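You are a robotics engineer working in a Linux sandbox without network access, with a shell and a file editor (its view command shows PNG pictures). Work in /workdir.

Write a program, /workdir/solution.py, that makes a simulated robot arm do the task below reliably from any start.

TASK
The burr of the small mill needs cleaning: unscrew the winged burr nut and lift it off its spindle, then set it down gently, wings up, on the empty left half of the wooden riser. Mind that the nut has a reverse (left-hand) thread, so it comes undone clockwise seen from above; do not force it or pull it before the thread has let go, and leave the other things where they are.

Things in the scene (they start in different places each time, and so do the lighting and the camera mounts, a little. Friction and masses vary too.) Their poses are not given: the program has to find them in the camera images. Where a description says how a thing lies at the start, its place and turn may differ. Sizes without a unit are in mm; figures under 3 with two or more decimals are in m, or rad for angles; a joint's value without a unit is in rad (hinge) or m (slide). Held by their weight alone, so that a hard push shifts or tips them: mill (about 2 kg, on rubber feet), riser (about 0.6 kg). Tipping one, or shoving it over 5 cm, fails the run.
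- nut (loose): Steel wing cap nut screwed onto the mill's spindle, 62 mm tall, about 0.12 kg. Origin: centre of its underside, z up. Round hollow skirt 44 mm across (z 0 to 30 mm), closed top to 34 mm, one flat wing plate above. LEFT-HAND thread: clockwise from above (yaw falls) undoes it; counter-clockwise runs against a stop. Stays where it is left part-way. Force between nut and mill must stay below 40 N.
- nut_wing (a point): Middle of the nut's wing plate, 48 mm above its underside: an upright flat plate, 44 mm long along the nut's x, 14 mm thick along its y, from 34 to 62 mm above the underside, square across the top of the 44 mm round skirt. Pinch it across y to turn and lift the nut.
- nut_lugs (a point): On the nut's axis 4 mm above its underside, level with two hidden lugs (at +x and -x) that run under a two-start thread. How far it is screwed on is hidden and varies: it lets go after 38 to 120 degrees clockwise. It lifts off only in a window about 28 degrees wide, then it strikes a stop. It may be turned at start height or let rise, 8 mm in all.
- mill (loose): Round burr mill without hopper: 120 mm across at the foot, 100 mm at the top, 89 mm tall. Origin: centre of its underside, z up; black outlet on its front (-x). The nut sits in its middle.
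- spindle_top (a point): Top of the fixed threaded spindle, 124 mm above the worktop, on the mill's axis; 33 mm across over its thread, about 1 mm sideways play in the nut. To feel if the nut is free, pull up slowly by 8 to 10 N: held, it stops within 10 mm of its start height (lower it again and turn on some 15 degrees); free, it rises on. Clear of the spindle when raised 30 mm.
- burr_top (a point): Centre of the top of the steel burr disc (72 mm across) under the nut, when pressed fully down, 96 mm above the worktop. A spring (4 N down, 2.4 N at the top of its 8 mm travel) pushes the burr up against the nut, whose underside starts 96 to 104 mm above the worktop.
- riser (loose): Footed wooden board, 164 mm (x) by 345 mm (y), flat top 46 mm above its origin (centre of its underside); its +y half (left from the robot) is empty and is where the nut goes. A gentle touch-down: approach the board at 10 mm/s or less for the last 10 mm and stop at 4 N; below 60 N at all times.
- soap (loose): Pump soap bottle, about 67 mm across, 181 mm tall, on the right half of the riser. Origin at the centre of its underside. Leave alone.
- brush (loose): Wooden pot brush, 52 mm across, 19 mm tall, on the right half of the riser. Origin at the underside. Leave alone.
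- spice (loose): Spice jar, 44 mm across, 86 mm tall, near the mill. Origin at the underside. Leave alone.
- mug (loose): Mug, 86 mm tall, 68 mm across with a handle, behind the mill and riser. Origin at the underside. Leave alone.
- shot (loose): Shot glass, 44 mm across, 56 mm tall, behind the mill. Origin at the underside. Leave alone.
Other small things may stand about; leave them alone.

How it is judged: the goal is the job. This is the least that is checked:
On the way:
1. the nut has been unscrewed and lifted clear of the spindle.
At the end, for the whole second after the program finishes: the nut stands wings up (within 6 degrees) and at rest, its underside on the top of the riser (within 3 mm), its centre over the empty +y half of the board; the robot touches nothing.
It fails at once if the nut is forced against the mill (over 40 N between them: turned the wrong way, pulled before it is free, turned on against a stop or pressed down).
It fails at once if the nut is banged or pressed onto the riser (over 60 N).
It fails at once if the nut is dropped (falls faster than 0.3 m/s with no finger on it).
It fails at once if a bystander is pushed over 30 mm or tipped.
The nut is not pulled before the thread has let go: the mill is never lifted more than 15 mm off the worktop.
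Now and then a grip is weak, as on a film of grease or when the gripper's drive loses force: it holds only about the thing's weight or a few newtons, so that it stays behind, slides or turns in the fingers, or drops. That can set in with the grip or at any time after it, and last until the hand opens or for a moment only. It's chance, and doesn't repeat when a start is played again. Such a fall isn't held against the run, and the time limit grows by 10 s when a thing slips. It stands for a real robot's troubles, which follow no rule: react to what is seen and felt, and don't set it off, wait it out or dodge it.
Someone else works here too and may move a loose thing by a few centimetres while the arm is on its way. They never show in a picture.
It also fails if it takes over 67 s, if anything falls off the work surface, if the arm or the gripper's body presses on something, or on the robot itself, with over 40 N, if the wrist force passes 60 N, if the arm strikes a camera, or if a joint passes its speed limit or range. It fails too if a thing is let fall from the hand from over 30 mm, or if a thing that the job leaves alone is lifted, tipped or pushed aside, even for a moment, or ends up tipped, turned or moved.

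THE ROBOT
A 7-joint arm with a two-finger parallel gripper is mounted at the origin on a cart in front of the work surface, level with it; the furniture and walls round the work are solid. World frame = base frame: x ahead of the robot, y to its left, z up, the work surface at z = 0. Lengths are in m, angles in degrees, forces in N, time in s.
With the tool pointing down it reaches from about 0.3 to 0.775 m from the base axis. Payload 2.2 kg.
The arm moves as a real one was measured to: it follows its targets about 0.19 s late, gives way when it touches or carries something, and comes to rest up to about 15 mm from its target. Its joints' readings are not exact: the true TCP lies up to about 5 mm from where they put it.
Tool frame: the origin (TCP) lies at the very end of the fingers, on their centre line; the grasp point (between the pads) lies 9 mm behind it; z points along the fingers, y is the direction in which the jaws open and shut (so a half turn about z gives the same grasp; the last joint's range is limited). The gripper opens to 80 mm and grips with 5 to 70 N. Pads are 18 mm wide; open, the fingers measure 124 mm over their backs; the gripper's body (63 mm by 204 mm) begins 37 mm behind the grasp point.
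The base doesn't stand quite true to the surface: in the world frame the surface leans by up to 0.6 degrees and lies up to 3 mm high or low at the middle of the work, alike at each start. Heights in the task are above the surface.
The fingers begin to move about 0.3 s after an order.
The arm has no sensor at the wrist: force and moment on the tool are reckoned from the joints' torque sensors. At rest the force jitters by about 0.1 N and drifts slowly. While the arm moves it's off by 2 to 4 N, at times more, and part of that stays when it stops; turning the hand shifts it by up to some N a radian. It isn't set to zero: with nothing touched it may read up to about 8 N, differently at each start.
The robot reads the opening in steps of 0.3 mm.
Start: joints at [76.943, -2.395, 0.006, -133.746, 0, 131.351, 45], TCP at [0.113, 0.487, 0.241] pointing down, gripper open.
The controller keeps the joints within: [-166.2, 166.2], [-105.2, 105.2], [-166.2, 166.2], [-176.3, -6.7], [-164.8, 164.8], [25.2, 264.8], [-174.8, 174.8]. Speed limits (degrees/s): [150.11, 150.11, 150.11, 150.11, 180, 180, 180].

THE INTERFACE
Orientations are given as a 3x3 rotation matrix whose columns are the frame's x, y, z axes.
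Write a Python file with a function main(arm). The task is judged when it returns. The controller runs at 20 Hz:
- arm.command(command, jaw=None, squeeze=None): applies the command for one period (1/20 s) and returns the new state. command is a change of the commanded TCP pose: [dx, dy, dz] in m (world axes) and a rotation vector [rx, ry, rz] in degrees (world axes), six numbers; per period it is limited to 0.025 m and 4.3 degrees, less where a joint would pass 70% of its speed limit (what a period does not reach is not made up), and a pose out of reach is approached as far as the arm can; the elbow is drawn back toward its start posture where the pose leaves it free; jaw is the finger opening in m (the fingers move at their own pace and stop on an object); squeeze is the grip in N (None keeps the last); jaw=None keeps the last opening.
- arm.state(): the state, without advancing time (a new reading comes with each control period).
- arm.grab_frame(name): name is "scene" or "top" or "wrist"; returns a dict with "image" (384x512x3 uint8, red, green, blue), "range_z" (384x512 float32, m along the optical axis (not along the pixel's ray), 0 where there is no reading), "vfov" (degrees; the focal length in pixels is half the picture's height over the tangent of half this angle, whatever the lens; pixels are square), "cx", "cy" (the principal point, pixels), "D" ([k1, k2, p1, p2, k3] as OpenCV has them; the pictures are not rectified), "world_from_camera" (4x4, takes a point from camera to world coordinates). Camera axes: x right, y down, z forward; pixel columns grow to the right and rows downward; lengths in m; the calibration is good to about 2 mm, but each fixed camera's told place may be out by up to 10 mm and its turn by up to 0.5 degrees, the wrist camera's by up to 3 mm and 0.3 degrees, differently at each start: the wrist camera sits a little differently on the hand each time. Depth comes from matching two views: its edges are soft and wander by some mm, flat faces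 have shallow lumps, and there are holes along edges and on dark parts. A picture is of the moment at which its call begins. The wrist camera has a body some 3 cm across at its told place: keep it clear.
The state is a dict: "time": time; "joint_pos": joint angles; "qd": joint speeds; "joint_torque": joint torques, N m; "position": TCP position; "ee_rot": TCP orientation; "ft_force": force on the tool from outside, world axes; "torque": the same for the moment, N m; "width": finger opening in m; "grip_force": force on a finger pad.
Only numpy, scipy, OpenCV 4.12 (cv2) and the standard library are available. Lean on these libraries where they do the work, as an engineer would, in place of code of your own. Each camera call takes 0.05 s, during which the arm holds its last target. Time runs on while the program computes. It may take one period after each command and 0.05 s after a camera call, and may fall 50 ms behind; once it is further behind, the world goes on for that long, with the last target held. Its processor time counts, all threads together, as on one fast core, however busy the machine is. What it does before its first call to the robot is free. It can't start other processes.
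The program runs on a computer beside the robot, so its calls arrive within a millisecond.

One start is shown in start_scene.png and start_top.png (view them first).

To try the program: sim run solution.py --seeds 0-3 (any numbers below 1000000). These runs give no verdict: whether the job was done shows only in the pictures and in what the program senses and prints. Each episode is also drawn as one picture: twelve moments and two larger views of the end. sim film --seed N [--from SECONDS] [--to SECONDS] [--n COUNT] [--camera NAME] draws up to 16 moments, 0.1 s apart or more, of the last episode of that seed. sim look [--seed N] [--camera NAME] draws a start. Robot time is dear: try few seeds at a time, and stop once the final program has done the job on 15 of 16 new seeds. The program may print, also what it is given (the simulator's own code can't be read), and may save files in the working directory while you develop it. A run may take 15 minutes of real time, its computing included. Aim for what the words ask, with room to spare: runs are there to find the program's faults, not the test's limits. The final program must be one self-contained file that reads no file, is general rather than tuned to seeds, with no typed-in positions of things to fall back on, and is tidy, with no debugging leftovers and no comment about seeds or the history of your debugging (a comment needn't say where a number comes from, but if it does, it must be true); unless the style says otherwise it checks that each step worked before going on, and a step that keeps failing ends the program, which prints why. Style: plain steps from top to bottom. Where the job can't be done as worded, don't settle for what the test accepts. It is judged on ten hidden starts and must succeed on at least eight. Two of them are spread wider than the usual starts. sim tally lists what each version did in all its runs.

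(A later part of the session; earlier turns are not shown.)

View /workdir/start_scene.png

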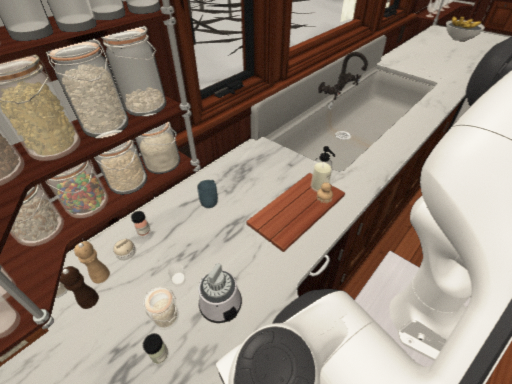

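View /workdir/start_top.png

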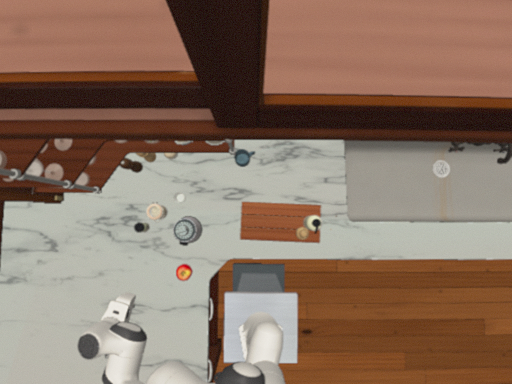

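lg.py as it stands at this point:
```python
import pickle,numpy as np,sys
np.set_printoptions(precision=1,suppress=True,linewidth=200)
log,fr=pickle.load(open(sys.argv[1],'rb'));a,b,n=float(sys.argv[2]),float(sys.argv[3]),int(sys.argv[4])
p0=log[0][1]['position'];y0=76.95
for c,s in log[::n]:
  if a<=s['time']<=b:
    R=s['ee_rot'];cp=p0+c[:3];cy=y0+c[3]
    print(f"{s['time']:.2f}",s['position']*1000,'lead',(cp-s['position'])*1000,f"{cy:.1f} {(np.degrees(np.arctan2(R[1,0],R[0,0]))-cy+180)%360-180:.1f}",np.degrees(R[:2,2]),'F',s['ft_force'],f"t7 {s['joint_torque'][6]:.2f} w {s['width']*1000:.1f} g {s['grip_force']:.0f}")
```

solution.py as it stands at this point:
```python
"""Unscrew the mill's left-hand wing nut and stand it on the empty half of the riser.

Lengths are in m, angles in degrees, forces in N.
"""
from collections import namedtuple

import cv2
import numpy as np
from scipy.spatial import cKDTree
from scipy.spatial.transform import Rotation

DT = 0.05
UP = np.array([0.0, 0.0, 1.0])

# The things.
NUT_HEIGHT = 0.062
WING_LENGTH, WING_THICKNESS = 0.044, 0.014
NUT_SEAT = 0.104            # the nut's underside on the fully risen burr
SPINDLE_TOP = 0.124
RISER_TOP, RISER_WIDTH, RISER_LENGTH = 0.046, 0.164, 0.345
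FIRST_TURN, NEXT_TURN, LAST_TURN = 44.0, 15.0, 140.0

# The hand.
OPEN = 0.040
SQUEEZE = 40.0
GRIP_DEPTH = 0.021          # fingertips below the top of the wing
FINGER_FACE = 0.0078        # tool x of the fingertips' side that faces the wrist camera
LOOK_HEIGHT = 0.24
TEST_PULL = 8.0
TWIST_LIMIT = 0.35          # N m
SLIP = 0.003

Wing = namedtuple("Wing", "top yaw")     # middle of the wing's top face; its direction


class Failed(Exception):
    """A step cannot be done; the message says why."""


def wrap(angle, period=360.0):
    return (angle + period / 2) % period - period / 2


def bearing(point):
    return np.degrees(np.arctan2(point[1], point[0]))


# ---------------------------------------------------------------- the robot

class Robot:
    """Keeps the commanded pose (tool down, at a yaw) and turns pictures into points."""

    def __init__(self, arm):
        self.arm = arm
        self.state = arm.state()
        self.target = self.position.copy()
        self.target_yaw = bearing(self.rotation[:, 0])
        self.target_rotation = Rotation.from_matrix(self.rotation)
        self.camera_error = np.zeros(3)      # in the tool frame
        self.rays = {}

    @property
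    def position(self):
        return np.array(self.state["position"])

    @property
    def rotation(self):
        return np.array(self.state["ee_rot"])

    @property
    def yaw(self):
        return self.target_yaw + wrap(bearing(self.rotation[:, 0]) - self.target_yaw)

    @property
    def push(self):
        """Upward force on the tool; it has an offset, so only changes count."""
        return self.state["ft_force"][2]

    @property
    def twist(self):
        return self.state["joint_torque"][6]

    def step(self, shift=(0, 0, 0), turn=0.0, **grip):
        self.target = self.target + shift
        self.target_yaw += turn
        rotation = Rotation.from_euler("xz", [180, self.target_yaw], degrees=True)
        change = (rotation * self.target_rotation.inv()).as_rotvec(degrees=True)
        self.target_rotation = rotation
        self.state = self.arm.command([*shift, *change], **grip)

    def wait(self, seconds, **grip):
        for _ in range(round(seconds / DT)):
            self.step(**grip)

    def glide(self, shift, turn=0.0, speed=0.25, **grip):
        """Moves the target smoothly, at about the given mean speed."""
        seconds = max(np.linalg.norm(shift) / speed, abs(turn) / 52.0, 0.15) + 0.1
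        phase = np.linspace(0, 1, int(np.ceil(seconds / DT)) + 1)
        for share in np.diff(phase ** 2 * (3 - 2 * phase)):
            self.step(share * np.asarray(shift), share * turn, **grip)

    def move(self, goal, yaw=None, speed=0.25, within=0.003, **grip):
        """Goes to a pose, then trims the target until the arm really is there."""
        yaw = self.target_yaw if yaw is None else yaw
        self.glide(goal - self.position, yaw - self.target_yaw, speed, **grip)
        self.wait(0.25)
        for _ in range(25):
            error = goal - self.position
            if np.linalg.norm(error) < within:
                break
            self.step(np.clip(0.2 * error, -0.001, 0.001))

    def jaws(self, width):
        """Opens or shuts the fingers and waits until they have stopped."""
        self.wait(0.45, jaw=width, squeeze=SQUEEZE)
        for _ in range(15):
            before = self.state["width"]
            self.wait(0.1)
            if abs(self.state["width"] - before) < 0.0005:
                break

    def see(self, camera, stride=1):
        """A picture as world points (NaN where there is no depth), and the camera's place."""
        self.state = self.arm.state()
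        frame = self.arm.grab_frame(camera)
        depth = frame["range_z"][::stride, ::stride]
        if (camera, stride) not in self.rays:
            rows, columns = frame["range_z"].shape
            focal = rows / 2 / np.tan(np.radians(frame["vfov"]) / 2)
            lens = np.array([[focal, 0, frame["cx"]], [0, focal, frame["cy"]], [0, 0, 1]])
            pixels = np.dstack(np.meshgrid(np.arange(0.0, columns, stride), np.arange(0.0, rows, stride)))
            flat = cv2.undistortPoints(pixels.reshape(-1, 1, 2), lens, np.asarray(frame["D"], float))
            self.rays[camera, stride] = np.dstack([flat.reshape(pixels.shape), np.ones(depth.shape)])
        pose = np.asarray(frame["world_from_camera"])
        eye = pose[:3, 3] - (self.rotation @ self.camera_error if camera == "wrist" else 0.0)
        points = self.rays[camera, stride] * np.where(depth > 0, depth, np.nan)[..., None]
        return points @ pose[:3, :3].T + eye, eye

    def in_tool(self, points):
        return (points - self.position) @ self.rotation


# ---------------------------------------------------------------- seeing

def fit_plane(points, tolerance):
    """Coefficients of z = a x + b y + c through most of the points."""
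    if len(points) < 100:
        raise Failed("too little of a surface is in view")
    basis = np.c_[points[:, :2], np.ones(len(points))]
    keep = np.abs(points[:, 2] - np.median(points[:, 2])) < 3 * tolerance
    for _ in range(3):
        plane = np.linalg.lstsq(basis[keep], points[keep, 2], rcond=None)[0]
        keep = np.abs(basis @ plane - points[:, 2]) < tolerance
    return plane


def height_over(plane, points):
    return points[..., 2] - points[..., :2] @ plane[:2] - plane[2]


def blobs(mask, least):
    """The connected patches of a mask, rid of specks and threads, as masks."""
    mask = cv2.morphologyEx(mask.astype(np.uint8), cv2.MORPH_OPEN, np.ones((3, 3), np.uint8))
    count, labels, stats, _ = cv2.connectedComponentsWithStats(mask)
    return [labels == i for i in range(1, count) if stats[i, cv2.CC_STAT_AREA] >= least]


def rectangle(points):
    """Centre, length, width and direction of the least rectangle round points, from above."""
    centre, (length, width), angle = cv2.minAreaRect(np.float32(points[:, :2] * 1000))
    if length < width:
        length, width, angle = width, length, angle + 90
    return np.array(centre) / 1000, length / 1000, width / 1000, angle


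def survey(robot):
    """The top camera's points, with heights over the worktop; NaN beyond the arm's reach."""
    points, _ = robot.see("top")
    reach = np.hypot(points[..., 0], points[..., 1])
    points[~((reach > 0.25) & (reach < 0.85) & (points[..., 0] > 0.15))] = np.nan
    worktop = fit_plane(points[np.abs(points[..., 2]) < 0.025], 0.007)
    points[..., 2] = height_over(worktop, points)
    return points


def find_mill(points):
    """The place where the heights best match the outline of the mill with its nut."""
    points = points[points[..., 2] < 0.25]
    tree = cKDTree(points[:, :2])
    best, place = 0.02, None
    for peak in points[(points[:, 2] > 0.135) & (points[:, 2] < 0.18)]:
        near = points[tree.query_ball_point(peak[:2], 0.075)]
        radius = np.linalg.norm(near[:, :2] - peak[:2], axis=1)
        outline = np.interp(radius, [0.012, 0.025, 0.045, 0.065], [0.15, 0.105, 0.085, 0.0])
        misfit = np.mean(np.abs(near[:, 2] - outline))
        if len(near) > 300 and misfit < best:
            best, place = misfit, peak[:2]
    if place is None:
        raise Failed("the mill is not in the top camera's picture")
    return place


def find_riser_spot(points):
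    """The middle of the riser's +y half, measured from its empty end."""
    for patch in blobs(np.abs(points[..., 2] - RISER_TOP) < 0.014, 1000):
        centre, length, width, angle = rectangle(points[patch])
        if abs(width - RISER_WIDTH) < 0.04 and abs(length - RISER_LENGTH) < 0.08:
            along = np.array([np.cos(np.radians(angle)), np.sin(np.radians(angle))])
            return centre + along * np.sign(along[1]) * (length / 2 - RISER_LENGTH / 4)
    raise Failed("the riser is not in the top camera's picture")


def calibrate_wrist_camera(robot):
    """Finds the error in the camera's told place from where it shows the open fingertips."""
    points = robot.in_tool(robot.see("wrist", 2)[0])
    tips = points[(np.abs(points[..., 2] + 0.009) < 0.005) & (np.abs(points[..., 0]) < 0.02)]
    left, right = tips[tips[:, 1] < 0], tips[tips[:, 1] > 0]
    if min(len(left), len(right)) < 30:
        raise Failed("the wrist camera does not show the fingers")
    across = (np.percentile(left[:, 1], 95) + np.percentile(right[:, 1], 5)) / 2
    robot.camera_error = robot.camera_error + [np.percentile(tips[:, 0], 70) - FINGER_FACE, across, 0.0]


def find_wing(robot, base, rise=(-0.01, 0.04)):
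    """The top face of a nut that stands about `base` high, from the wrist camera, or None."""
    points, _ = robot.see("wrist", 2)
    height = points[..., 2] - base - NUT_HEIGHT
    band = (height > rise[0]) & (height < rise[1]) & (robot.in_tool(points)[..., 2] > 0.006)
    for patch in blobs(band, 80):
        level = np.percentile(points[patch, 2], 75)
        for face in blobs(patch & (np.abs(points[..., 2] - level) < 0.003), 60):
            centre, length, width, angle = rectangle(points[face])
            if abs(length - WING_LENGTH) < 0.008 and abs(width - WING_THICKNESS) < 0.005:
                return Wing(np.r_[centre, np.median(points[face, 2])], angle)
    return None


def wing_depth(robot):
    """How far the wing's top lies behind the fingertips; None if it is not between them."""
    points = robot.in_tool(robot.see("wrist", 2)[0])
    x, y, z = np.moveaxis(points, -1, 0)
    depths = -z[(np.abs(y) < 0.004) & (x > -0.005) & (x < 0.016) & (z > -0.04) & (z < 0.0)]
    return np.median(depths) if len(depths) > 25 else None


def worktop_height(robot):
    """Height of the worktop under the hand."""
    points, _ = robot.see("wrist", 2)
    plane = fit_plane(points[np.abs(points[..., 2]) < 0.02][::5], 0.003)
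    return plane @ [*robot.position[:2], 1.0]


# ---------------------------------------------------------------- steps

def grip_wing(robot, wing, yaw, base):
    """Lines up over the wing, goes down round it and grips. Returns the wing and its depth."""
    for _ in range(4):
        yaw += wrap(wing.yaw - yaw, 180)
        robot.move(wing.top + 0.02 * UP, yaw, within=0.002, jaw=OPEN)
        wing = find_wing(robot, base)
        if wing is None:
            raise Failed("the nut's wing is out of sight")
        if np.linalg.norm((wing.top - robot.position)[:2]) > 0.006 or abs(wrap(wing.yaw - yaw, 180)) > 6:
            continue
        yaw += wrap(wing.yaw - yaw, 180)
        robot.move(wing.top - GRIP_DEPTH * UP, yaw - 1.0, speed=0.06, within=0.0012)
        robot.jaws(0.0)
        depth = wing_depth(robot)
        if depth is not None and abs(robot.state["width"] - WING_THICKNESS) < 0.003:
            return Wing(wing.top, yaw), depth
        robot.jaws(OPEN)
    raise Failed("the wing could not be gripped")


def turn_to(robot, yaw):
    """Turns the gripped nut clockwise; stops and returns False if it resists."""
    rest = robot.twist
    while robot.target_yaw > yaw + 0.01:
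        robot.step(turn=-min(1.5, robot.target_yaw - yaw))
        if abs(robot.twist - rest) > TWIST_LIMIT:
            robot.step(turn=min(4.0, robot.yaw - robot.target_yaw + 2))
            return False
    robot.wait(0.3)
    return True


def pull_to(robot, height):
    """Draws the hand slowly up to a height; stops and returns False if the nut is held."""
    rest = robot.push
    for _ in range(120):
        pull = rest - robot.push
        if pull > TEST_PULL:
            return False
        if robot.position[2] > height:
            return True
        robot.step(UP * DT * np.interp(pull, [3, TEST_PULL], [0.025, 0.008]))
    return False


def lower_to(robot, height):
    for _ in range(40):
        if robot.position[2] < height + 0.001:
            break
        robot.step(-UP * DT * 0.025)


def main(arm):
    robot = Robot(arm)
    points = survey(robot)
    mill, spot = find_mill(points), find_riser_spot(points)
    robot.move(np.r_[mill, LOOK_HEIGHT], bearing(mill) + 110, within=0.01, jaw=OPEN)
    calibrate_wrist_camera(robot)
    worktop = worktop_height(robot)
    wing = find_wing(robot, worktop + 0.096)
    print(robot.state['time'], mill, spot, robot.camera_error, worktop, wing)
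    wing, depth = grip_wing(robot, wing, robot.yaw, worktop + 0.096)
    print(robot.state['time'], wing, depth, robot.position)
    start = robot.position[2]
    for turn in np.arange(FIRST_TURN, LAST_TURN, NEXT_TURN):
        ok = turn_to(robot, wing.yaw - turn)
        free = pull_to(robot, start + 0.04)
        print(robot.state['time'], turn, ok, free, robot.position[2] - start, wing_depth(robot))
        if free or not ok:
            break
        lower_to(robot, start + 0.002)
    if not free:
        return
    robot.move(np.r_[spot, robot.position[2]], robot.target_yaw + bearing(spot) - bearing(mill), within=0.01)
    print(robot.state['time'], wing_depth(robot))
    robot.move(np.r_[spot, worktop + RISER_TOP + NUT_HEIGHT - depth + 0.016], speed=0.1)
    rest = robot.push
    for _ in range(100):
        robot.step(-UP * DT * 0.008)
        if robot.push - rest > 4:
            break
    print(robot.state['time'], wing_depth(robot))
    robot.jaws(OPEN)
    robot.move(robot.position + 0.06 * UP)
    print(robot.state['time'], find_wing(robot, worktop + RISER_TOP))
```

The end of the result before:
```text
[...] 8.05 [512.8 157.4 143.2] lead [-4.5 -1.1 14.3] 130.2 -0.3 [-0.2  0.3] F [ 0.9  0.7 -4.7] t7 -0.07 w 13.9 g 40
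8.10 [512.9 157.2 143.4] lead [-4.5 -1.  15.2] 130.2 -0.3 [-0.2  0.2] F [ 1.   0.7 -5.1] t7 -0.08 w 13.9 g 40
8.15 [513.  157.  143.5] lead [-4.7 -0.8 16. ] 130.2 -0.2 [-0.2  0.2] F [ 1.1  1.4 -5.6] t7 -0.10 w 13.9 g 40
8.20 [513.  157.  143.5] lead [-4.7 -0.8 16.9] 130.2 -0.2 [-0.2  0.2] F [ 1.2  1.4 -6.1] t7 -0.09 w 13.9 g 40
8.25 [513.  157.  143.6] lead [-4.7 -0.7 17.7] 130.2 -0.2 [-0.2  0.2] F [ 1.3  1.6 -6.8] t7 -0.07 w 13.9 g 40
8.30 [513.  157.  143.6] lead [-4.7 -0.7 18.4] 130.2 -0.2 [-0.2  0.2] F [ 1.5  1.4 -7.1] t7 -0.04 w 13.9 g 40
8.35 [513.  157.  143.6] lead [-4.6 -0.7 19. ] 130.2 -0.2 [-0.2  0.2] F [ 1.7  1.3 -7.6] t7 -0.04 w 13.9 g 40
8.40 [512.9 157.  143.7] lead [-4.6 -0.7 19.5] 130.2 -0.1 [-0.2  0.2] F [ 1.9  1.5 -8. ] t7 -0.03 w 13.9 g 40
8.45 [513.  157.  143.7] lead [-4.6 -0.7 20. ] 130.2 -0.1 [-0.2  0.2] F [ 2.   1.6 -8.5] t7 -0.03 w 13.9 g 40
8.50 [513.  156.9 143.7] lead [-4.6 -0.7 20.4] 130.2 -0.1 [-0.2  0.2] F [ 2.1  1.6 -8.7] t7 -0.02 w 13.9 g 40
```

```bash
cd /workdir; python3 - <<'E'
s=open('solution.py').read()
def rep(a,b):
    global s
    assert a in s,a
    s=s.replace(a,b)
rep('''        self.wait(0.25)
        for _ in range(25):
            error = goal - self.position
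            if np.linalg.norm(error) < within:
                break
            self.step(np.clip(0.2 * error, -0.001, 0.001))
''','''        for _ in range(4):
            self.wait(0.35)
            error = goal - self.position
            if np.abs(error).max() < within:
                break
            self.glide(np.clip(error, -0.01, 0.01))
''')
rep('''    @property
    def twist(self):
        return self.state["joint_torque"][6]

''','')
rep("TEST_PULL = 8.0\nTWIST_LIMIT = 0.35          # N m\n","TEST_PULL = 9.0\nTURN_RATE = 30.0\nTURN_LAG = TURN_RATE * 0.19 + 2.0    # the hand trails its target by more only if the nut resists\n")
rep('''    rest = robot.twist
''','')
rep('''min(1.5, robot''','''min(TURN_RATE * DT, robot''')
rep('''abs(robot.twist - rest) > TWIST_LIMIT''','robot.yaw - robot.target_yaw > TURN_LAG')
rep('''robot.step(turn=min(4.0, robot.yaw - robot.target_yaw + 2))''','''robot.glide(np.zeros(3), robot.yaw - robot.target_yaw + 2.0)''')
rep("yaw, within=0.002, jaw","yaw, speed=0.12, within=0.006, jaw")
rep("> 0.006 or abs","> 0.009 or abs")
rep("within=0.0012","within=0.002")
rep("[3, TEST_PULL], [0.025, 0.008]","[6, TEST_PULL], [0.03, 0.015]")
rep("robot.step(-UP * DT * 0.025)","robot.step(-UP * DT * 0.03)")
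open('solution.py','w').write(s)
E
cat solution.py rec.txt > dev.py; sim run dev.py --seeds 1-2
```

```text
seed 1: ran (32.8 s)
  peaks (forces smoothed over 0.04 s; joint_speed as a share of its limit): {'wrist_N': 8.01, 'joint_speed': 0.44}
  printed:
    2.6 [0.4975 0.1691] [ 0.5958 -0.0499] [-0.0002 -0.0024  0.    ] -0.0001438842511362129 Wing(top=array([0.5118, 0.1569, 0.1617]), yaw=147.58111190795898)
    6.8 Wing(top=array([0.5114, 0.1567, 0.1614]), yaw=np.float64(149.451171875)) 0.02187998349179367 [0.5121 0.1581 0.1391]
    9.55 44.0 True False 0.0050889591006746115 0.020535109950180146
    12.45 59.0 True False 0.005698556894756512 0.02048099135198012
    15.1 74.0 True False 0.0064299851054136214 0.020528591244189126
    17.85 89.0 True False 0.007581157186195897 0.02047446700716393
    21.8 104.0 True True 0.041448981660570344 0.020464183455007234
    23.8 0.020482324524985787
    28.65 0.020533637061459296
    31.45 Wing(top=array([ 0.5983, -0.051 ,  0.1076]), yaw=23.356403350830078)
    d/r21792.pk
seed 2: ran (26.95 s)
  peaks (forces smoothed over 0.04 s; joint_speed as a share of its limit): {'wrist_N': 9.63, 'joint_speed': 0.47}
  printed:
    2.5 [0.5179 0.2526] [ 0.6559 -0.0737] [-0.0012 -0.0003  0.    ] 2.7445285164602942e-05 Wing(top=array([0.5164, 0.2525, 0.1625]), yaw=99.24601650238037)
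    5.75 Wing(top=array([0.5158, 0.2513, 0.1624]), yaw=np.float64(97.7697081565857)) 0.021110099383084037 [0.5154 0.2531 0.1413]
    8.5 44.0 True False 0.003775737751366276 0.02107460760661279
    11.3 59.0 True False 0.004923164224418575 0.021014266132879232
    15.45 74.0 True True 0.04146876921659992 0.021086665330927904
    18.0 0.02102081731814002
    22.8 0.021041082150712445
    25.6 Wing(top=array([ 0.6536, -0.0737,  0.1074]), yaw=170.0409164428711)
    d/r86962.pk
seed 1 drawn, picture: /workdir/pics/film_14_1.png
seed 2 drawn, picture: /workdir/pics/film_14_2.png
2 run
```

```bash
cd /workdir; python3 lg.py d/r21792.pk 14.5 30 2
```

View /workdir/pics/film_14_1.png

```text
14.55 [512.3 157.3 138.1] lead [-2.1 -0.6  3.8] 75.5 0.6 [-0.4  0.4] F [-2.3 -1.6  1. ] t7 0.35 w 13.9 g 40
14.65 [512.4 157.3 138.2] lead [-2.2 -0.6  6.7] 75.5 0.5 [-0.4  0.4] F [-2.3 -1.5  0.1] t7 0.35 w 13.9 g 40
14.75 [512.6 157.3 138.7] lead [-2.4 -0.6  9.1] 75.5 0.5 [-0.3  0.4] F [-3.7 -2.3 -0.4] t7 0.32 w 13.9 g 40
14.85 [512.5 157.4 139.7] lead [-2.3 -0.7 11.1] 75.5 0.4 [-0.3  0.4] F [-3.3 -1.9 -1.2] t7 0.33 w 13.9 g 40
14.95 [512.5 157.4 141.7] lead [-2.3 -0.7 11.9] 75.5 0.4 [-0.3  0.4] F [-3.8 -1.8 -2. ] t7 0.40 w 13.9 g 40
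15.05 [512.7 157.4 144.2] lead [-2.5 -0.7 11.7] 75.5 0.4 [-0.2  0.4] F [-3.  -2.4 -3.1] t7 0.35 w 13.9 g 40
15.20 [512.8 157.4 145.9] lead [-2.6 -0.7  9.5] 75.5 0.4 [-0.1  0.5] F [-1.5 -3.1 -6.9] t7 0.26 w 13.9 g 40
15.30 [512.7 157.4 145.8] lead [-2.5 -0.7  6.5] 75.5 0.4 [-0.2  0.5] F [-1.4 -2.9 -6.9] t7 0.27 w 13.9 g 40
15.40 [512.6 157.4 145.7] lead [-2.5 -0.7  3.6] 75.5 0.4 [-0.2  0.5] F [-0.8 -2.7 -6.1] t7 0.26 w 13.9 g 40
15.50 [512.5 157.3 145.7] lead [-2.4 -0.6  0.7] 75.5 0.4 [-0.2  0.5] F [-0.5 -3.  -5.1] t7 0.25 w 13.9 g 40
15.60 [512.4 157.3 145.5] lead [-2.2 -0.6 -2.2] 75.5 0.4 [-0.2  0.4] F [-0.7 -3.1 -4.1] t7 0.25 w 13.9 g 40
15.70 [512.3 157.3 145.3] lead [-2.1 -0.6 -5. ] 75.5 0.4 [-0.2  0.4] F [-0.8 -3.1 -2.5] t7 0.28 w 13.9 g 40
15.80 [512.2 157.2 145. ] lead [-2.  -0.5 -7.6] 75.5 0.4 [-0.3  0.4] F [-0.7 -2.7 -1.6] t7 0.30 w 13.9 g 40
15.90 [511.9 157.2 144.1] lead [-1.7 -0.5 -9.7] 75.5 0.4 [-0.3  0.4] F [-1.3 -2.3 -1.5] t7 0.36 w 13.9 g 40
16.00 [511.5 157.  142.4] lead [ -1.3  -0.3 -11. ] 75.5 0.4 [-0.5  0.4] F [-1.5 -2.8  0.4] t7 0.36 w 13.9 g 40
16.10 [511.6 157.  140.2] lead [ -1.4  -0.3 -10.4] 74.0 1.9 [-0.5  0.4] F [-1.8 -3.5  2.1] t7 0.33 w 13.9 g 40
16.20 [511.6 157.1 137.9] lead [-1.4 -0.4 -8. ] 71.0 4.4 [-0.5  0.3] F [-3.7 -2.8  6.9] t7 0.50 w 13.9 g 40
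16.30 [512.  157.2 137.9] lead [-1.8 -0.5 -8.1] 68.0 5.5 [-0.4  0.4] F [-2.3 -1.7  3.5] t7 0.47 w 13.9 g 40
16.40 [512.  157.2 137.9] lead [-1.8 -0.5 -8.1] 65.0 6.0 [-0.4  0.4] F [-2.6 -3.5  3.6] t7 0.37 w 13.9 g 40
16.50 [512.  157.2 138. ] lead [-1.9 -0.5 -8.1] 62.0 6.3 [-0.4  0.4] F [-2.4 -2.9  3.5] t7 0.36 w 13.9 g 40
16.60 [512.  157.2 138. ] lead [-1.9 -0.5 -8.1] 60.5 4.9 [-0.4  0.4] F [-3.  -2.2  4.8] t7 0.39 w 13.9 g 40
16.70 [512.  157.2 138. ] lead [-1.9 -0.5 -8.1] 60.5 2.5 [-0.4  0.4] F [-4.2 -2.8  5.2] t7 0.30 w 13.9 g 40
16.80 [512.  157.1 137.9] lead [-1.8 -0.4 -8.1] 60.5 1.4 [-0.4  0.4] F [-4.2 -3.2  5.3] t7 0.31 w 13.9 g 40
16.90 [512.  157.2 138. ] lead [-1.9 -0.5 -6.6] 60.5 0.9 [-0.4  0.4] F [-4.1 -2.8  4.9] t7 0.35 w 13.9 g 40
17.00 [512.  157.1 137.9] lead [-1.8 -0.5 -3.6] 60.5 0.7 [-0.4  0.4] F [-4.5 -3.   5. ] t7 0.38 w 13.9 g 40
17.10 [512.  157.1 138. ] lead [-1.9 -0.4 -0.6] 60.5 0.6 [-0.4  0.4] F [-4.4 -2.9  4.9] t7 0.38 w 13.9 g 40
17.20 [512.  157.2 138. ] lead [-1.9 -0.5  2.3] 60.5 0.6 [-0.4  0.4] F [-4.2 -2.6  3.4] t7 0.40 w 13.9 g 40
17.30 [512.1 157.2 138.1] lead [-1.9 -0.5  5.2] 60.5 0.5 [-0.4  0.4] F [-4.3 -2.8  2.1] t7 0.38 w 13.9 g 40
17.40 [512.3 157.2 138.6] lead [-2.1 -0.5  7.8] 60.5 0.5 [-0.3  0.4] F [-5.4 -3.4  1.3] t7 0.36 w 13.9 g 40
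17.50 [512.3 157.3 139.3] lead [-2.2 -0.6 10. ] 60.5 0.5 [-0.3  0.4] F [-5.8 -3.9  0.3] t7 0.32 w 13.9 g 40
17.60 [512.3 157.3 140.7] lead [-2.1 -0.6 11.6] 60.5 0.5 [-0.3  0.4] F [-5.  -3.6 -0.2] t7 0.33 w 13.9 g 40
17.70 [512.4 157.4 143. ] lead [-2.2 -0.7 12.2] 60.5 0.4 [-0.2  0.5] F [-4.8 -3.  -2.6] t7 0.38 w 13.9 g 40
17.80 [512.8 157.4 145.8] lead [-2.7 -0.7 11.6] 60.5 0.4 [-0.1  0.5] F [-4.  -2.2 -1.4] t7 0.45 w 13.9 g 40
17.95 [512.6 157.1 146.8] lead [-2.5 -0.4 10.4] 60.5 0.4 [-0.1  0.5] F [-2.2 -0.4 -5.8] t7 0.42 w 13.9 g 40
18.05 [512.6 157.  146.7] lead [-2.4 -0.3  7.5] 60.5 0.4 [-0.1  0.5] F [-2.3 -0.3 -5.8] t7 0.42 w 13.9 g 40
18.15 [512.6 157.  146.7] lead [-2.4 -0.3  4.5] 60.5 0.4 [-0.1  0.5] F [-1.9 -0.4 -5.2] t7 0.40 w 13.9 g 40
18.25 [512.5 157.  146.6] lead [-2.3 -0.3  1.6] 60.5 0.4 [-0.2  0.5] F [-1.6 -0.5 -4.2] t7 0.38 w 13.9 g 40
18.35 [512.3 157.  146.5] lead [-2.1 -0.3 -1.3] 60.5 0.4 [-0.2  0.5] F [-1.5 -0.7 -2.9] t7 0.38 w 13.9 g 40
18.45 [512.2 157.  146.1] lead [-2.  -0.3 -3.9] 60.5 0.4 [-0.2  0.4] F [-2.  -0.9 -0.8] t7 0.41 w 13.9 g 40
18.55 [512.1 157.  146. ] lead [-2.  -0.3 -6.8] 60.5 0.4 [-0.2  0.4] F [-1.6 -1.  -0.2] t7 0.38 w 13.9 g 40
18.65 [511.9 157.  145.3] lead [-1.7 -0.3 -9.1] 60.5 0.4 [-0.3  0.4] F [-0.9 -1.2  0.5] t7 0.33 w 13.9 g 40
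18.75 [511.3 156.9 143.6] lead [ -1.2  -0.2 -10.4] 60.5 0.4 [-0.5  0.4] F [-0.2 -2.2  0.8] t7 0.24 w 13.9 g 40
18.85 [511.2 156.8 141.5] lead [ -1.   -0.1 -11.3] 60.5 0.4 [-0.5  0.3] F [-0.1 -2.5  1.7] t7 0.21 w 13.9 g 40
18.95 [511.3 156.8 139.1] lead [-1.1 -0.1 -8.9] 57.5 3.3 [-0.6  0.3] F [-0.4 -3.7  2.2] t7 0.32 w 13.9 g 40
19.05 [511.6 157.  137.9] lead [-1.4 -0.3 -7.7] 54.5 5.1 [-0.5  0.3] F [-0.9 -3.7  3.5] t7 0.23 w 13.9 g 40
19.15 [511.8 157.1 138. ] lead [-1.6 -0.4 -7.8] 51.5 5.8 [-0.4  0.4] F [-1.7 -3.7  2.7] t7 0.26 w 13.9 g 40
19.25 [511.8 157.1 138. ] lead [-1.6 -0.4 -7.8] 48.5 6.2 [-0.4  0.4] F [-1.2 -3.2  3.1] t7 0.22 w 13.9 g 40
19.35 [511.8 157.1 138. ] lead [-1.6 -0.4 -7.8] 45.5 6.3 [-0.4  0.4] F [-0.1 -2.7  2.1] t7 0.18 w 13.9 g 40
19.45 [511.8 157.  138. ] lead [-1.6 -0.3 -7.8] 45.5 3.5 [-0.4  0.4] F [-1.4 -4.1  2.1] t7 -0.04 w 13.9 g 40
19.55 [511.8 157.1 138. ] lead [-1.6 -0.4 -7.8] 45.5 1.8 [-0.4  0.4] F [-1.7 -4.1  2.1] t7 0.02 w 13.9 g 40
19.65 [511.8 157.1 138. ] lead [-1.6 -0.4 -7.8] 45.5 1.1 [-0.4  0.4] F [-2.5 -3.7  2.5] t7 0.12 w 13.9 g 40
19.75 [511.8 157.1 138. ] lead [-1.6 -0.4 -4.8] 45.5 0.8 [-0.4  0.4] F [-3.  -4.1  2.2] t7 0.13 w 13.9 g 40
19.85 [511.8 157.  138. ] lead [-1.6 -0.3 -1.8] 45.5 0.7 [-0.4  0.4] F [-2.9 -4.3  2.1] t7 0.12 w 13.9 g 40
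19.95 [511.8 157.1 138. ] lead [-1.6 -0.4  1.2] 45.5 0.6 [-0.4  0.4] F [-3.  -4.3  2.1] t7 0.12 w 13.9 g 40
20.05 [511.9 157.1 138.1] lead [-1.7 -0.4  4.1] 45.5 0.6 [-0.4  0.4] F [-3.1 -4.5  0.7] t7 0.11 w 13.9 g 40
20.15 [512.  157.1 138.5] lead [-1.8 -0.4  6.7] 45.5 0.5 [-0.4  0.4] F [-4.3 -4.6  0. ] t7 0.13 w 13.9 g 40
20.25 [512.2 157.2 139.4] lead [-2.1 -0.5  8.8] 45.5 0.5 [-0.3  0.4] F [-6.6 -5.5 -1. ] t7 0.11 w 13.9 g 40
20.35 [512.2 157.3 140.4] lead [-2.  -0.6 10.8] 45.5 0.5 [-0.3  0.4] F [-6.  -5.  -2.4] t7 0.14 w 13.9 g 40
20.45 [512.2 157.3 142.1] lead [-2.  -0.6 12.1] 45.5 0.5 [-0.3  0.4] F [-4.6 -5.2 -3.5] t7 0.11 w 13.9 g 40
20.55 [512.3 157.4 144.6] lead [-2.1 -0.7 12.5] 45.5 0.5 [-0.2  0.5] F [-3.  -6.  -2.9] t7 0.07 w 13.9 g 40
20.65 [512.3 157.3 147.2] lead [-2.2 -0.6 13. ] 45.5 0.5 [-0.1  0.5] F [-2.8 -6.9 -3.1] t7 -0.00 w 13.9 g 40
20.75 [512.4 157.1 149.5] lead [-2.2 -0.4 13.7] 45.5 0.4 [-0.1  0.5] F [-3.9 -6.6 -2.6] t7 0.06 w 13.9 g 40
20.85 [512.3 157.1 151.9] lead [-2.2 -0.4 14.2] 45.5 0.4 [-0.1  0.5] F [-3.5 -6.6 -3.7] t7 0.04 w 13.9 g 40
20.95 [512.3 157.  154.8] lead [-2.1 -0.4 14.1] 45.5 0.4 [-0.   0.5] F [-3.3 -5.3 -3.8] t7 0.13 w 13.9 g 40
21.05 [512.3 156.9 157.8] lead [-2.2 -0.2 14. ] 45.5 0.4 [0.  0.5] F [-2.7 -5.6 -3.7] t7 0.09 w 13.9 g 40
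21.15 [512.3 156.8 160.9] lead [-2.1 -0.1 13.8] 45.5 0.4 [0.1 0.6] F [-2.1 -5.9 -4.7] t7 0.02 w 13.9 g 40
21.25 [512.7 157.  164.2] lead [-2.6 -0.3 12.8] 45.5 0.4 [0.2 0.6] F [-1.5 -4.2 -4.5] t7 0.11 w 13.9 g 40
21.35 [513.6 157.4 167.7] lead [-3.4 -0.7 12.1] 45.5 0.4 [0.4 0.7] F [-2.1 -3.4 -3.6] t7 0.19 w 13.9 g 40
21.45 [514.  157.5 170.7] lead [-3.8 -0.8 12.1] 45.5 0.4 [0.4 0.7] F [-2.2 -3.1 -3.1] t7 0.22 w 13.9 g 40
21.55 [514.1 157.7 173.5] lead [-3.9 -1.  12.3] 45.5 0.4 [0.4 0.7] F [-1.5 -2.4 -2.6] t7 0.23 w 13.9 g 40
21.65 [514.  157.9 176.2] lead [-3.9 -1.2 12.6] 45.5 0.4 [0.4 0.7] F [-1.9 -2.9 -2.8] t7 0.21 w 13.9 g 40
21.75 [514.  158.  179.1] lead [-3.8 -1.3 12.7] 45.5 0.4 [0.4 0.7] F [-2.  -2.8 -3.1] t7 0.23 w 13.9 g 40
21.90 [514.  158.2 183.6] lead [-3.2 -3.   9.7] 45.3 0.6 [0.4 0.7] F [-2.5 -2.6 -2.3] t7 0.25 w 13.9 g 40
22.00 [514.2 158.  186. ] lead [  0.9 -13.9   7.2] 44.0 1.8 [0.4 0.8] F [-3.  -2.5 -3.9] t7 0.28 w 13.9 g 40
22.10 [515.3 154.8 187.2] lead [  7.6 -30.7   6.1] 41.8 3.6 [0.5 0.8] F [-3.1 -0.1 -2.2] t7 0.39 w 13.9 g 40
22.20 [518.9 144.3 187.8] lead [ 14.3 -46.2   5.5] 38.8 5.2 [0.6 0.7] F [-3.4 -1.  -3.1] t7 0.30 w 13.9 g 40
22.30 [525.5 123.7 189.3] lead [ 19.4 -55.4   3.9] 35.4 6.3 [0.7 0.6] F [-3.2  0.3 -1.3] t7 0.27 w 13.9 g 40
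22.40 [534.6  94.9 191.9] lead [ 22.5 -57.8   1.4] 31.9 6.7 [0.9 0.4] F [-4.1 -0.6 -2. ] t7 0.08 w 13.9 g 40
22.50 [545.2  62.  194.3] lead [ 23.7 -54.7  -1. ] 28.5 6.6 [1.  0.1] F [-4.2 -1.1 -0.4] t7 0.01 w 13.9 g 40
22.60 [556.1  28.6 195.8] lead [ 23.1 -47.4  -2.5] 25.6 6.1 [ 1.1 -0.3] F [-4.7  0.2 -2. ] t7 0.13 w 13.9 g 40
22.70 [566.3  -2.3 196.4] lead [ 20.6 -36.4  -3.1] 23.3 5.2 [ 1.1 -0.7] F [-2.5 -1.7 -2.6] t7 0.00 w 13.9 g 40
22.80 [575.4 -27.9 196.1] lead [ 15.9 -21.9  -2.9] 22.1 3.7 [ 1.1 -0.9] F [-3.9 -1.5 -1.2] t7 0.02 w 13.9 g 40
22.90 [582.7 -46.2 195.2] lead [ 9.2 -5.1 -2. ] 21.9 2.0 [ 1. -1.] F [-3.  -1.8 -0.8] t7 0.04 w 13.9 g 40
23.00 [587.5 -55.7 193.8] lead [ 4.4  4.4 -0.6] 21.9 1.0 [ 0.9 -1. ] F [-5.9 -1.3 -0.6] t7 0.17 w 13.9 g 40
23.10 [589.9 -57.8 192.5] lead [2.  6.5 0.7] 21.9 0.8 [ 0.8 -1.1] F [-5.9  0.3 -0.1] t7 0.43 w 13.9 g 40
23.20 [590.9 -56.2 191.8] lead [1.  4.9 1.5] 21.9 0.9 [ 0.8 -1. ] F [-4.7 -0.5 -0.5] t7 0.36 w 13.9 g 40
23.30 [591.2 -53.9 191.6] lead [ 2.4  4.8 -1.9] 21.9 1.0 [ 0.8 -1. ] F [-4.3 -2.  -0.2] t7 0.20 w 13.9 g 40
23.40 [591.5 -52.1 191.3] lead [ 4.8  6.5 -7. ] 21.9 1.0 [ 0.8 -0.9] F [-4.3 -3.2 -0.8] t7 0.14 w 13.9 g 40
23.50 [592.  -49.8 189.3] lead [ 4.8  4.8 -6.1] 21.9 1.0 [ 0.6 -0.8] F [-4.2 -2.1  0. ] t7 0.22 w 13.9 g 40
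23.60 [592.6 -47.3 186. ] lead [ 4.2  2.3 -2.8] 21.9 1.0 [ 0.4 -0.7] F [-3.8 -1.7 -0.8] t7 0.21 w 13.9 g 40
23.70 [593.3 -45.8 183.5] lead [ 3.5  0.8 -0.2] 21.9 1.0 [ 0.2 -0.7] F [-2.7 -2.  -1. ] t7 0.18 w 13.9 g 40
23.80 [593.9 -45.5 182.3] lead [2.9 0.5 0.9] 21.9 1.0 [ 0.1 -0.6] F [-3.3 -2.6 -1.1] t7 0.15 w 13.9 g 40
23.95 [594.4 -46.  182.4] lead [ 2.4  0.9 -1.6] 21.9 0.9 [ 0.2 -0.5] F [-3.1 -2.1 -1.5] t7 0.18 w 13.9 g 40
24.05 [594.4 -46.3 182.3] lead [ 2.5  0.7 -8.2] 21.9 0.9 [ 0.2 -0.5] F [-3.5 -2.3 -1.6] t7 0.18 w 13.9 g 40
24.15 [594.  -46.3 180.4] lead [  3.3   0.3 -16.1] 21.9 0.9 [-0.  -0.4] F [-4.  -1.7  0.1] t7 0.22 w 13.9 g 40
24.25 [592.9 -46.4 175.3] lead [  4.6  -0.2 -22.8] 21.9 0.8 [-0.4 -0.3] F [-4.1 -1.8  1.2] t7 0.19 w 13.9 g 40
24.35 [593.1 -46.9 166.9] lead [  4.6  -0.5 -27. ] 21.9 0.8 [-0.6 -0.4] F [-4.5 -2.8  0.2] t7 0.09 w 13.9 g 40
24.45 [594.  -47.6 155.4] lead [  4.1  -0.4 -27.8] 21.9 0.8 [-0.6 -0.4] F [-4.6 -2.4 -0.2] t7 0.08 w 13.9 g 40
24.55 [594.6 -48.4 142.1] lead [  3.7  -0.2 -25.4] 21.9 0.7 [-0.7 -0.5] F [-2.7 -2.5 -1.4] t7 0.03 w 13.9 g 40
24.65 [594.9 -49.2 128.8] lead [  3.6   0.1 -20.5] 21.9 0.7 [-0.8 -0.5] F [-2.4 -1.8 -0.9] t7 0.05 w 13.9 g 40
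24.75 [594.7 -49.8 116.9] lead [  3.9   0.5 -13.4] 21.9 0.7 [-0.9 -0.6] F [-3.3 -1.5 -1. ] t7 0.08 w 13.9 g 40
24.85 [594.3 -50.2 108. ] lead [ 4.3  0.8 -5.1] 21.9 0.6 [-1.  -0.6] F [-3.7 -3.5 -0.5] t7 -0.07 w 13.9 g 40
24.95 [593.9 -50.3 102.9] lead [ 4.8  1.  -0. ] 21.9 0.6 [-1.1 -0.5] F [-2.4 -2.2 -1.7] t7 0.03 w 13.9 g 40
25.05 [593.7 -50.3 101.6] lead [4.9 0.9 1.3] 21.9 0.6 [-1.1 -0.5] F [-2.8 -2.7 -1. ] t7 0.01 w 13.9 g 40
25.15 [594.4 -50.2 102.1] lead [4.3 0.8 0.8] 21.9 0.6 [-1.  -0.4] F [-2.5 -2.3 -0.8] t7 0.04 w 13.9 g 40
25.25 [595.  -50.  102.6] lead [ 3.7  0.7 -0.5] 21.9 0.6 [-0.9 -0.4] F [-3.  -1.7 -0.6] t7 0.12 w 13.9 g 40
25.35 [595.1 -49.9 102.6] lead [ 3.5  0.6 -1.3] 21.9 0.6 [-0.9 -0.3] F [-3.  -1.7 -0.9] t7 0.13 w 13.9 g 40
25.45 [595.1 -49.8 102.6] lead [ 3.5  0.5 -2.1] 21.9 0.6 [-0.9 -0.3] F [-3.1 -1.9 -1. ] t7 0.11 w 13.9 g 40
25.55 [595.1 -49.7 102.6] lead [ 3.5  0.4 -2.9] 21.9 0.6 [-0.9 -0.2] F [-2.9 -2.  -1.3] t7 0.12 w 13.9 g 40
25.65 [595.1 -49.6 102.3] lead [ 3.6  0.3 -3.4] 21.9 0.6 [-0.9 -0.1] F [-2.9 -2.  -1.2] t7 0.12 w 13.9 g 40
25.75 [595.1 -49.5 101.8] lead [ 3.6  0.2 -3.7] 21.9 0.5 [-0.9 -0.1] F [-2.2 -1.9 -0.8] t7 0.13 w 13.9 g 40
25.85 [595.1 -49.5 101.1] lead [ 3.6  0.1 -3.8] 21.9 0.5 [-0.9 -0.1] F [-2.4 -1.4 -0.8] t7 0.18 w 13.9 g 40
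25.95 [595.1 -49.4 100.2] lead [ 3.6  0.  -3.7] 21.9 0.5 [-0.9 -0. ] F [-2.3 -1.2 -0.7] t7 0.19 w 13.9 g 40
26.05 [595.  -49.3  99.2] lead [ 3.7 -0.  -3.5] 21.9 0.5 [-0.9  0. ] F [-1.9 -2.4 -0.7] t7 0.11 w 13.9 g 40
26.15 [595.  -49.3  98.4] lead [ 3.7 -0.1 -3.5] 21.9 0.5 [-0.9  0.1] F [-3.2 -2.4 -1.1] t7 0.12 w 13.9 g 40
26.25 [595.  -49.2  97.6] lead [ 3.7 -0.2 -3.5] 21.9 0.5 [-0.9  0.1] F [-2.6 -2.  -1.3] t7 0.15 w 13.9 g 40
26.35 [594.9 -49.1  96.8] lead [ 3.7 -0.2 -3.5] 21.9 0.5 [-0.9  0.1] F [-2.3 -2.1 -1.2] t7 0.15 w 13.9 g 40
26.45 [594.9 -49.   96. ] lead [ 3.7 -0.3 -3.5] 21.9 0.5 [-0.9  0.2] F [-2.8 -2.6 -1.2] t7 0.11 w 13.9 g 40
26.55 [594.9 -49.   95.2] lead [ 3.7 -0.3 -3.5] 21.9 0.5 [-0.9  0.2] F [-2.6 -3.1 -1.6] t7 0.08 w 13.9 g 40
26.65 [594.9 -49.   94.4] lead [ 3.8 -0.4 -3.5] 21.9 0.5 [-0.9  0.2] F [-2.7 -3.  -0.8] t7 0.09 w 13.9 g 40
26.75 [594.9 -48.9  93.6] lead [ 3.8 -0.4 -3.5] 21.9 0.5 [-0.9  0.3] F [-3.  -3.3 -1. ] t7 0.06 w 13.9 g 40
26.85 [594.9 -48.8  92.9] lead [ 3.8 -0.5 -3.6] 21.9 0.5 [-0.9  0.3] F [-2.9 -3.3 -0.5] t7 0.08 w 13.9 g 40
26.95 [594.8 -48.8  92. ] lead [ 3.8 -0.5 -3.5] 21.9 0.5 [-0.9  0.3] F [-3.  -3.2 -1.3] t7 0.08 w 13.9 g 40
27.05 [594.8 -48.7  91.2] lead [ 3.9 -0.6 -3.5] 21.9 0.5 [-0.9  0.3] F [-3. -3. -1.] t7 0.12 w 13.9 g 40
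27.15 [594.8 -48.7  90.4] lead [ 3.9 -0.6 -3.5] 21.9 0.4 [-0.9  0.4] F [-2.8 -3.9 -1.5] t7 0.05 w 13.9 g 40
27.25 [594.7 -48.7  89.6] lead [ 3.9 -0.7 -3.5] 21.9 0.4 [-0.9  0.4] F [-2.9 -3.7 -1.6] t7 0.07 w 13.9 g 40
27.35 [594.7 -48.7  88.9] lead [ 3.9 -0.7 -3.6] 21.9 0.4 [-0.9  0.4] F [-3.1 -3.4 -1.5] t7 0.09 w 13.9 g 40
27.45 [594.7 -48.7  88. ] lead [ 4.  -0.6 -3.5] 21.9 0.4 [-0.9  0.4] F [-3.2 -3.1 -2.1] t7 0.12 w 13.9 g 40
27.55 [594.9 -48.7  87.9] lead [ 3.8 -0.7 -4.2] 21.9 0.5 [-0.8  0.4] F [-3.9 -3.3 -1. ] t7 0.11 w 13.9 g 40
27.65 [594.9 -48.7  87.9] lead [ 3.7 -0.6 -5. ] 21.9 0.4 [-0.8  0.4] F [-4.  -3.2 -0.7] t7 0.11 w 13.9 g 40
27.75 [595.1 -48.7  87.9] lead [ 3.6 -0.6 -5.7] 21.9 0.4 [-0.8  0.4] F [-4.1 -3.1 -0.1] t7 0.12 w 13.9 g 40
27.85 [595.2 -48.7  87.8] lead [ 3.4 -0.6 -6.5] 21.9 0.4 [-0.8  0.4] F [-4.1 -2.9  0.3] t7 0.12 w 13.9 g 40
27.95 [595.3 -48.8  87.8] lead [ 3.3 -0.6 -7.3] 21.9 0.4 [-0.7  0.4] F [-4.3 -2.7  0.5] t7 0.15 w 13.9 g 40
28.05 [595.4 -48.8  87.8] lead [ 3.2 -0.6 -8.1] 21.9 0.4 [-0.7  0.4] F [-4.1 -2.8  1.1] t7 0.13 w 13.9 g 40
28.15 [595.6 -48.8  87.7] lead [ 3.1 -0.6 -8.8] 21.9 0.4 [-0.7  0.4] F [-4.2 -2.8  1.5] t7 0.13 w 13.9 g 40
28.25 [595.7 -48.8  87.7] lead [ 2.9 -0.6 -9.6] 21.9 0.4 [-0.6  0.4] F [-4.1 -2.8  1.7] t7 0.12 w 13.9 g 40
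28.35 [595.8 -48.8  87.7] lead [  2.8  -0.6 -10.4] 21.9 0.4 [-0.6  0.4] F [-4.  -2.9  2.2] t7 0.11 w 13.9 g 40
28.45 [596.  -48.8  87.7] lead [  2.7  -0.5 -11.2] 21.9 0.4 [-0.5  0.3] F [-4.3 -3.3  2.6] t7 0.10 w 13.9 g 40
28.55 [596.1 -48.8  87.6] lead [  2.6  -0.5 -11.9] 21.9 0.4 [-0.5  0.3] F [-4.5 -3.2  2.9] t7 0.10 w 13.9 g 40
28.65 [596.2 -48.8  87.6] lead [  2.4  -0.5 -12.7] 21.9 0.4 [-0.5  0.3] F [-4.7 -3.2  3.3] t7 0.11 w 13.9 g 40
28.80 [596.4 -48.8  87.6] lead [  2.2  -0.6 -12.7] 21.9 0.4 [-0.4  0.3] F [-4.6 -3.2  3.4] t7 0.09 w 13.9 g 40
28.90 [596.5 -48.8  87.6] lead [  2.2  -0.5 -12.7] 21.9 0.4 [-0.4  0.3] F [-4.7 -3.   3.3] t7 0.09 w 13.9 g 40
29.00 [596.4 -48.8  87.6] lead [  2.2  -0.5 -12.7] 21.9 0.4 [-0.4  0.3] F [-4.7 -3.   3.4] t7 0.12 w 13.9 g 40
29.10 [596.  -48.7  85.8] lead [  2.6  -0.6 -10.9] 21.9 0.4 [-0.5  0.3] F [-2.3 -2.1 -1.3] t7 0.19 w 20.1 g 0
29.20 [595.3 -48.7  82.2] lead [ 3.3 -0.6 -7.3] 21.9 0.4 [-0.6  0.3] F [-2.1 -2.2 -1.1] t7 0.19 w 29.5 g 0
29.30 [595.4 -48.7  80.3] lead [ 3.2 -0.6 -5.4] 21.9 0.4 [-0.6  0.3] F [-4.9 -1.3  2.4] t7 0.23 w 38.1 g 1
29.40 [596.  -48.6  80.6] lead [ 2.6 -0.8 -5.7] 21.9 0.4 [-0.6  0.3] F [-4.6 -2.2 -0.8] t7 0.18 w 39.8 g 0
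29.50 [596.  -48.5  80.4] lead [ 2.6 -0.9 -5.5] 21.9 0.5 [-0.6  0.3] F [-4.6 -2.1  0.5] t7 0.18 w 39.8 g 1
29.60 [596.  -48.5  80.4] lead [ 2.6 -0.9 -2.2] 21.9 0.4 [-0.6  0.3] F [-4.6 -2.1  0.6] t7 0.19 w 40.1 g 0
29.70 [596.2 -48.5  80.6] lead [ 2.4 -0.9 17.9] 21.9 0.4 [-0.6  0.3] F [-4.6 -2.4 -0.8] t7 0.18 w 40.1 g 0
29.80 [598.7 -48.8  83.4] lead [-0.  -0.5 39.6] 21.9 0.5 [-0.2  0.3] F [-5.4 -2.9 -4.5] t7 0.15 w 40.1 g 0
29.90 [602.6 -49.2  94.6] lead [-3.9 -0.1 40.3] 21.9 0.5 [0.3 0.2] F [-3.2 -2.1 -5.2] t7 0.21 w 40.1 g 0
30.00 [605.4 -49.2 112.9] lead [-6.8 -0.1 22. ] 21.9 0.5 [0.5 0.3] F [-4.  -2.6 -1.7] t7 0.17 w 40.1 g 0
```

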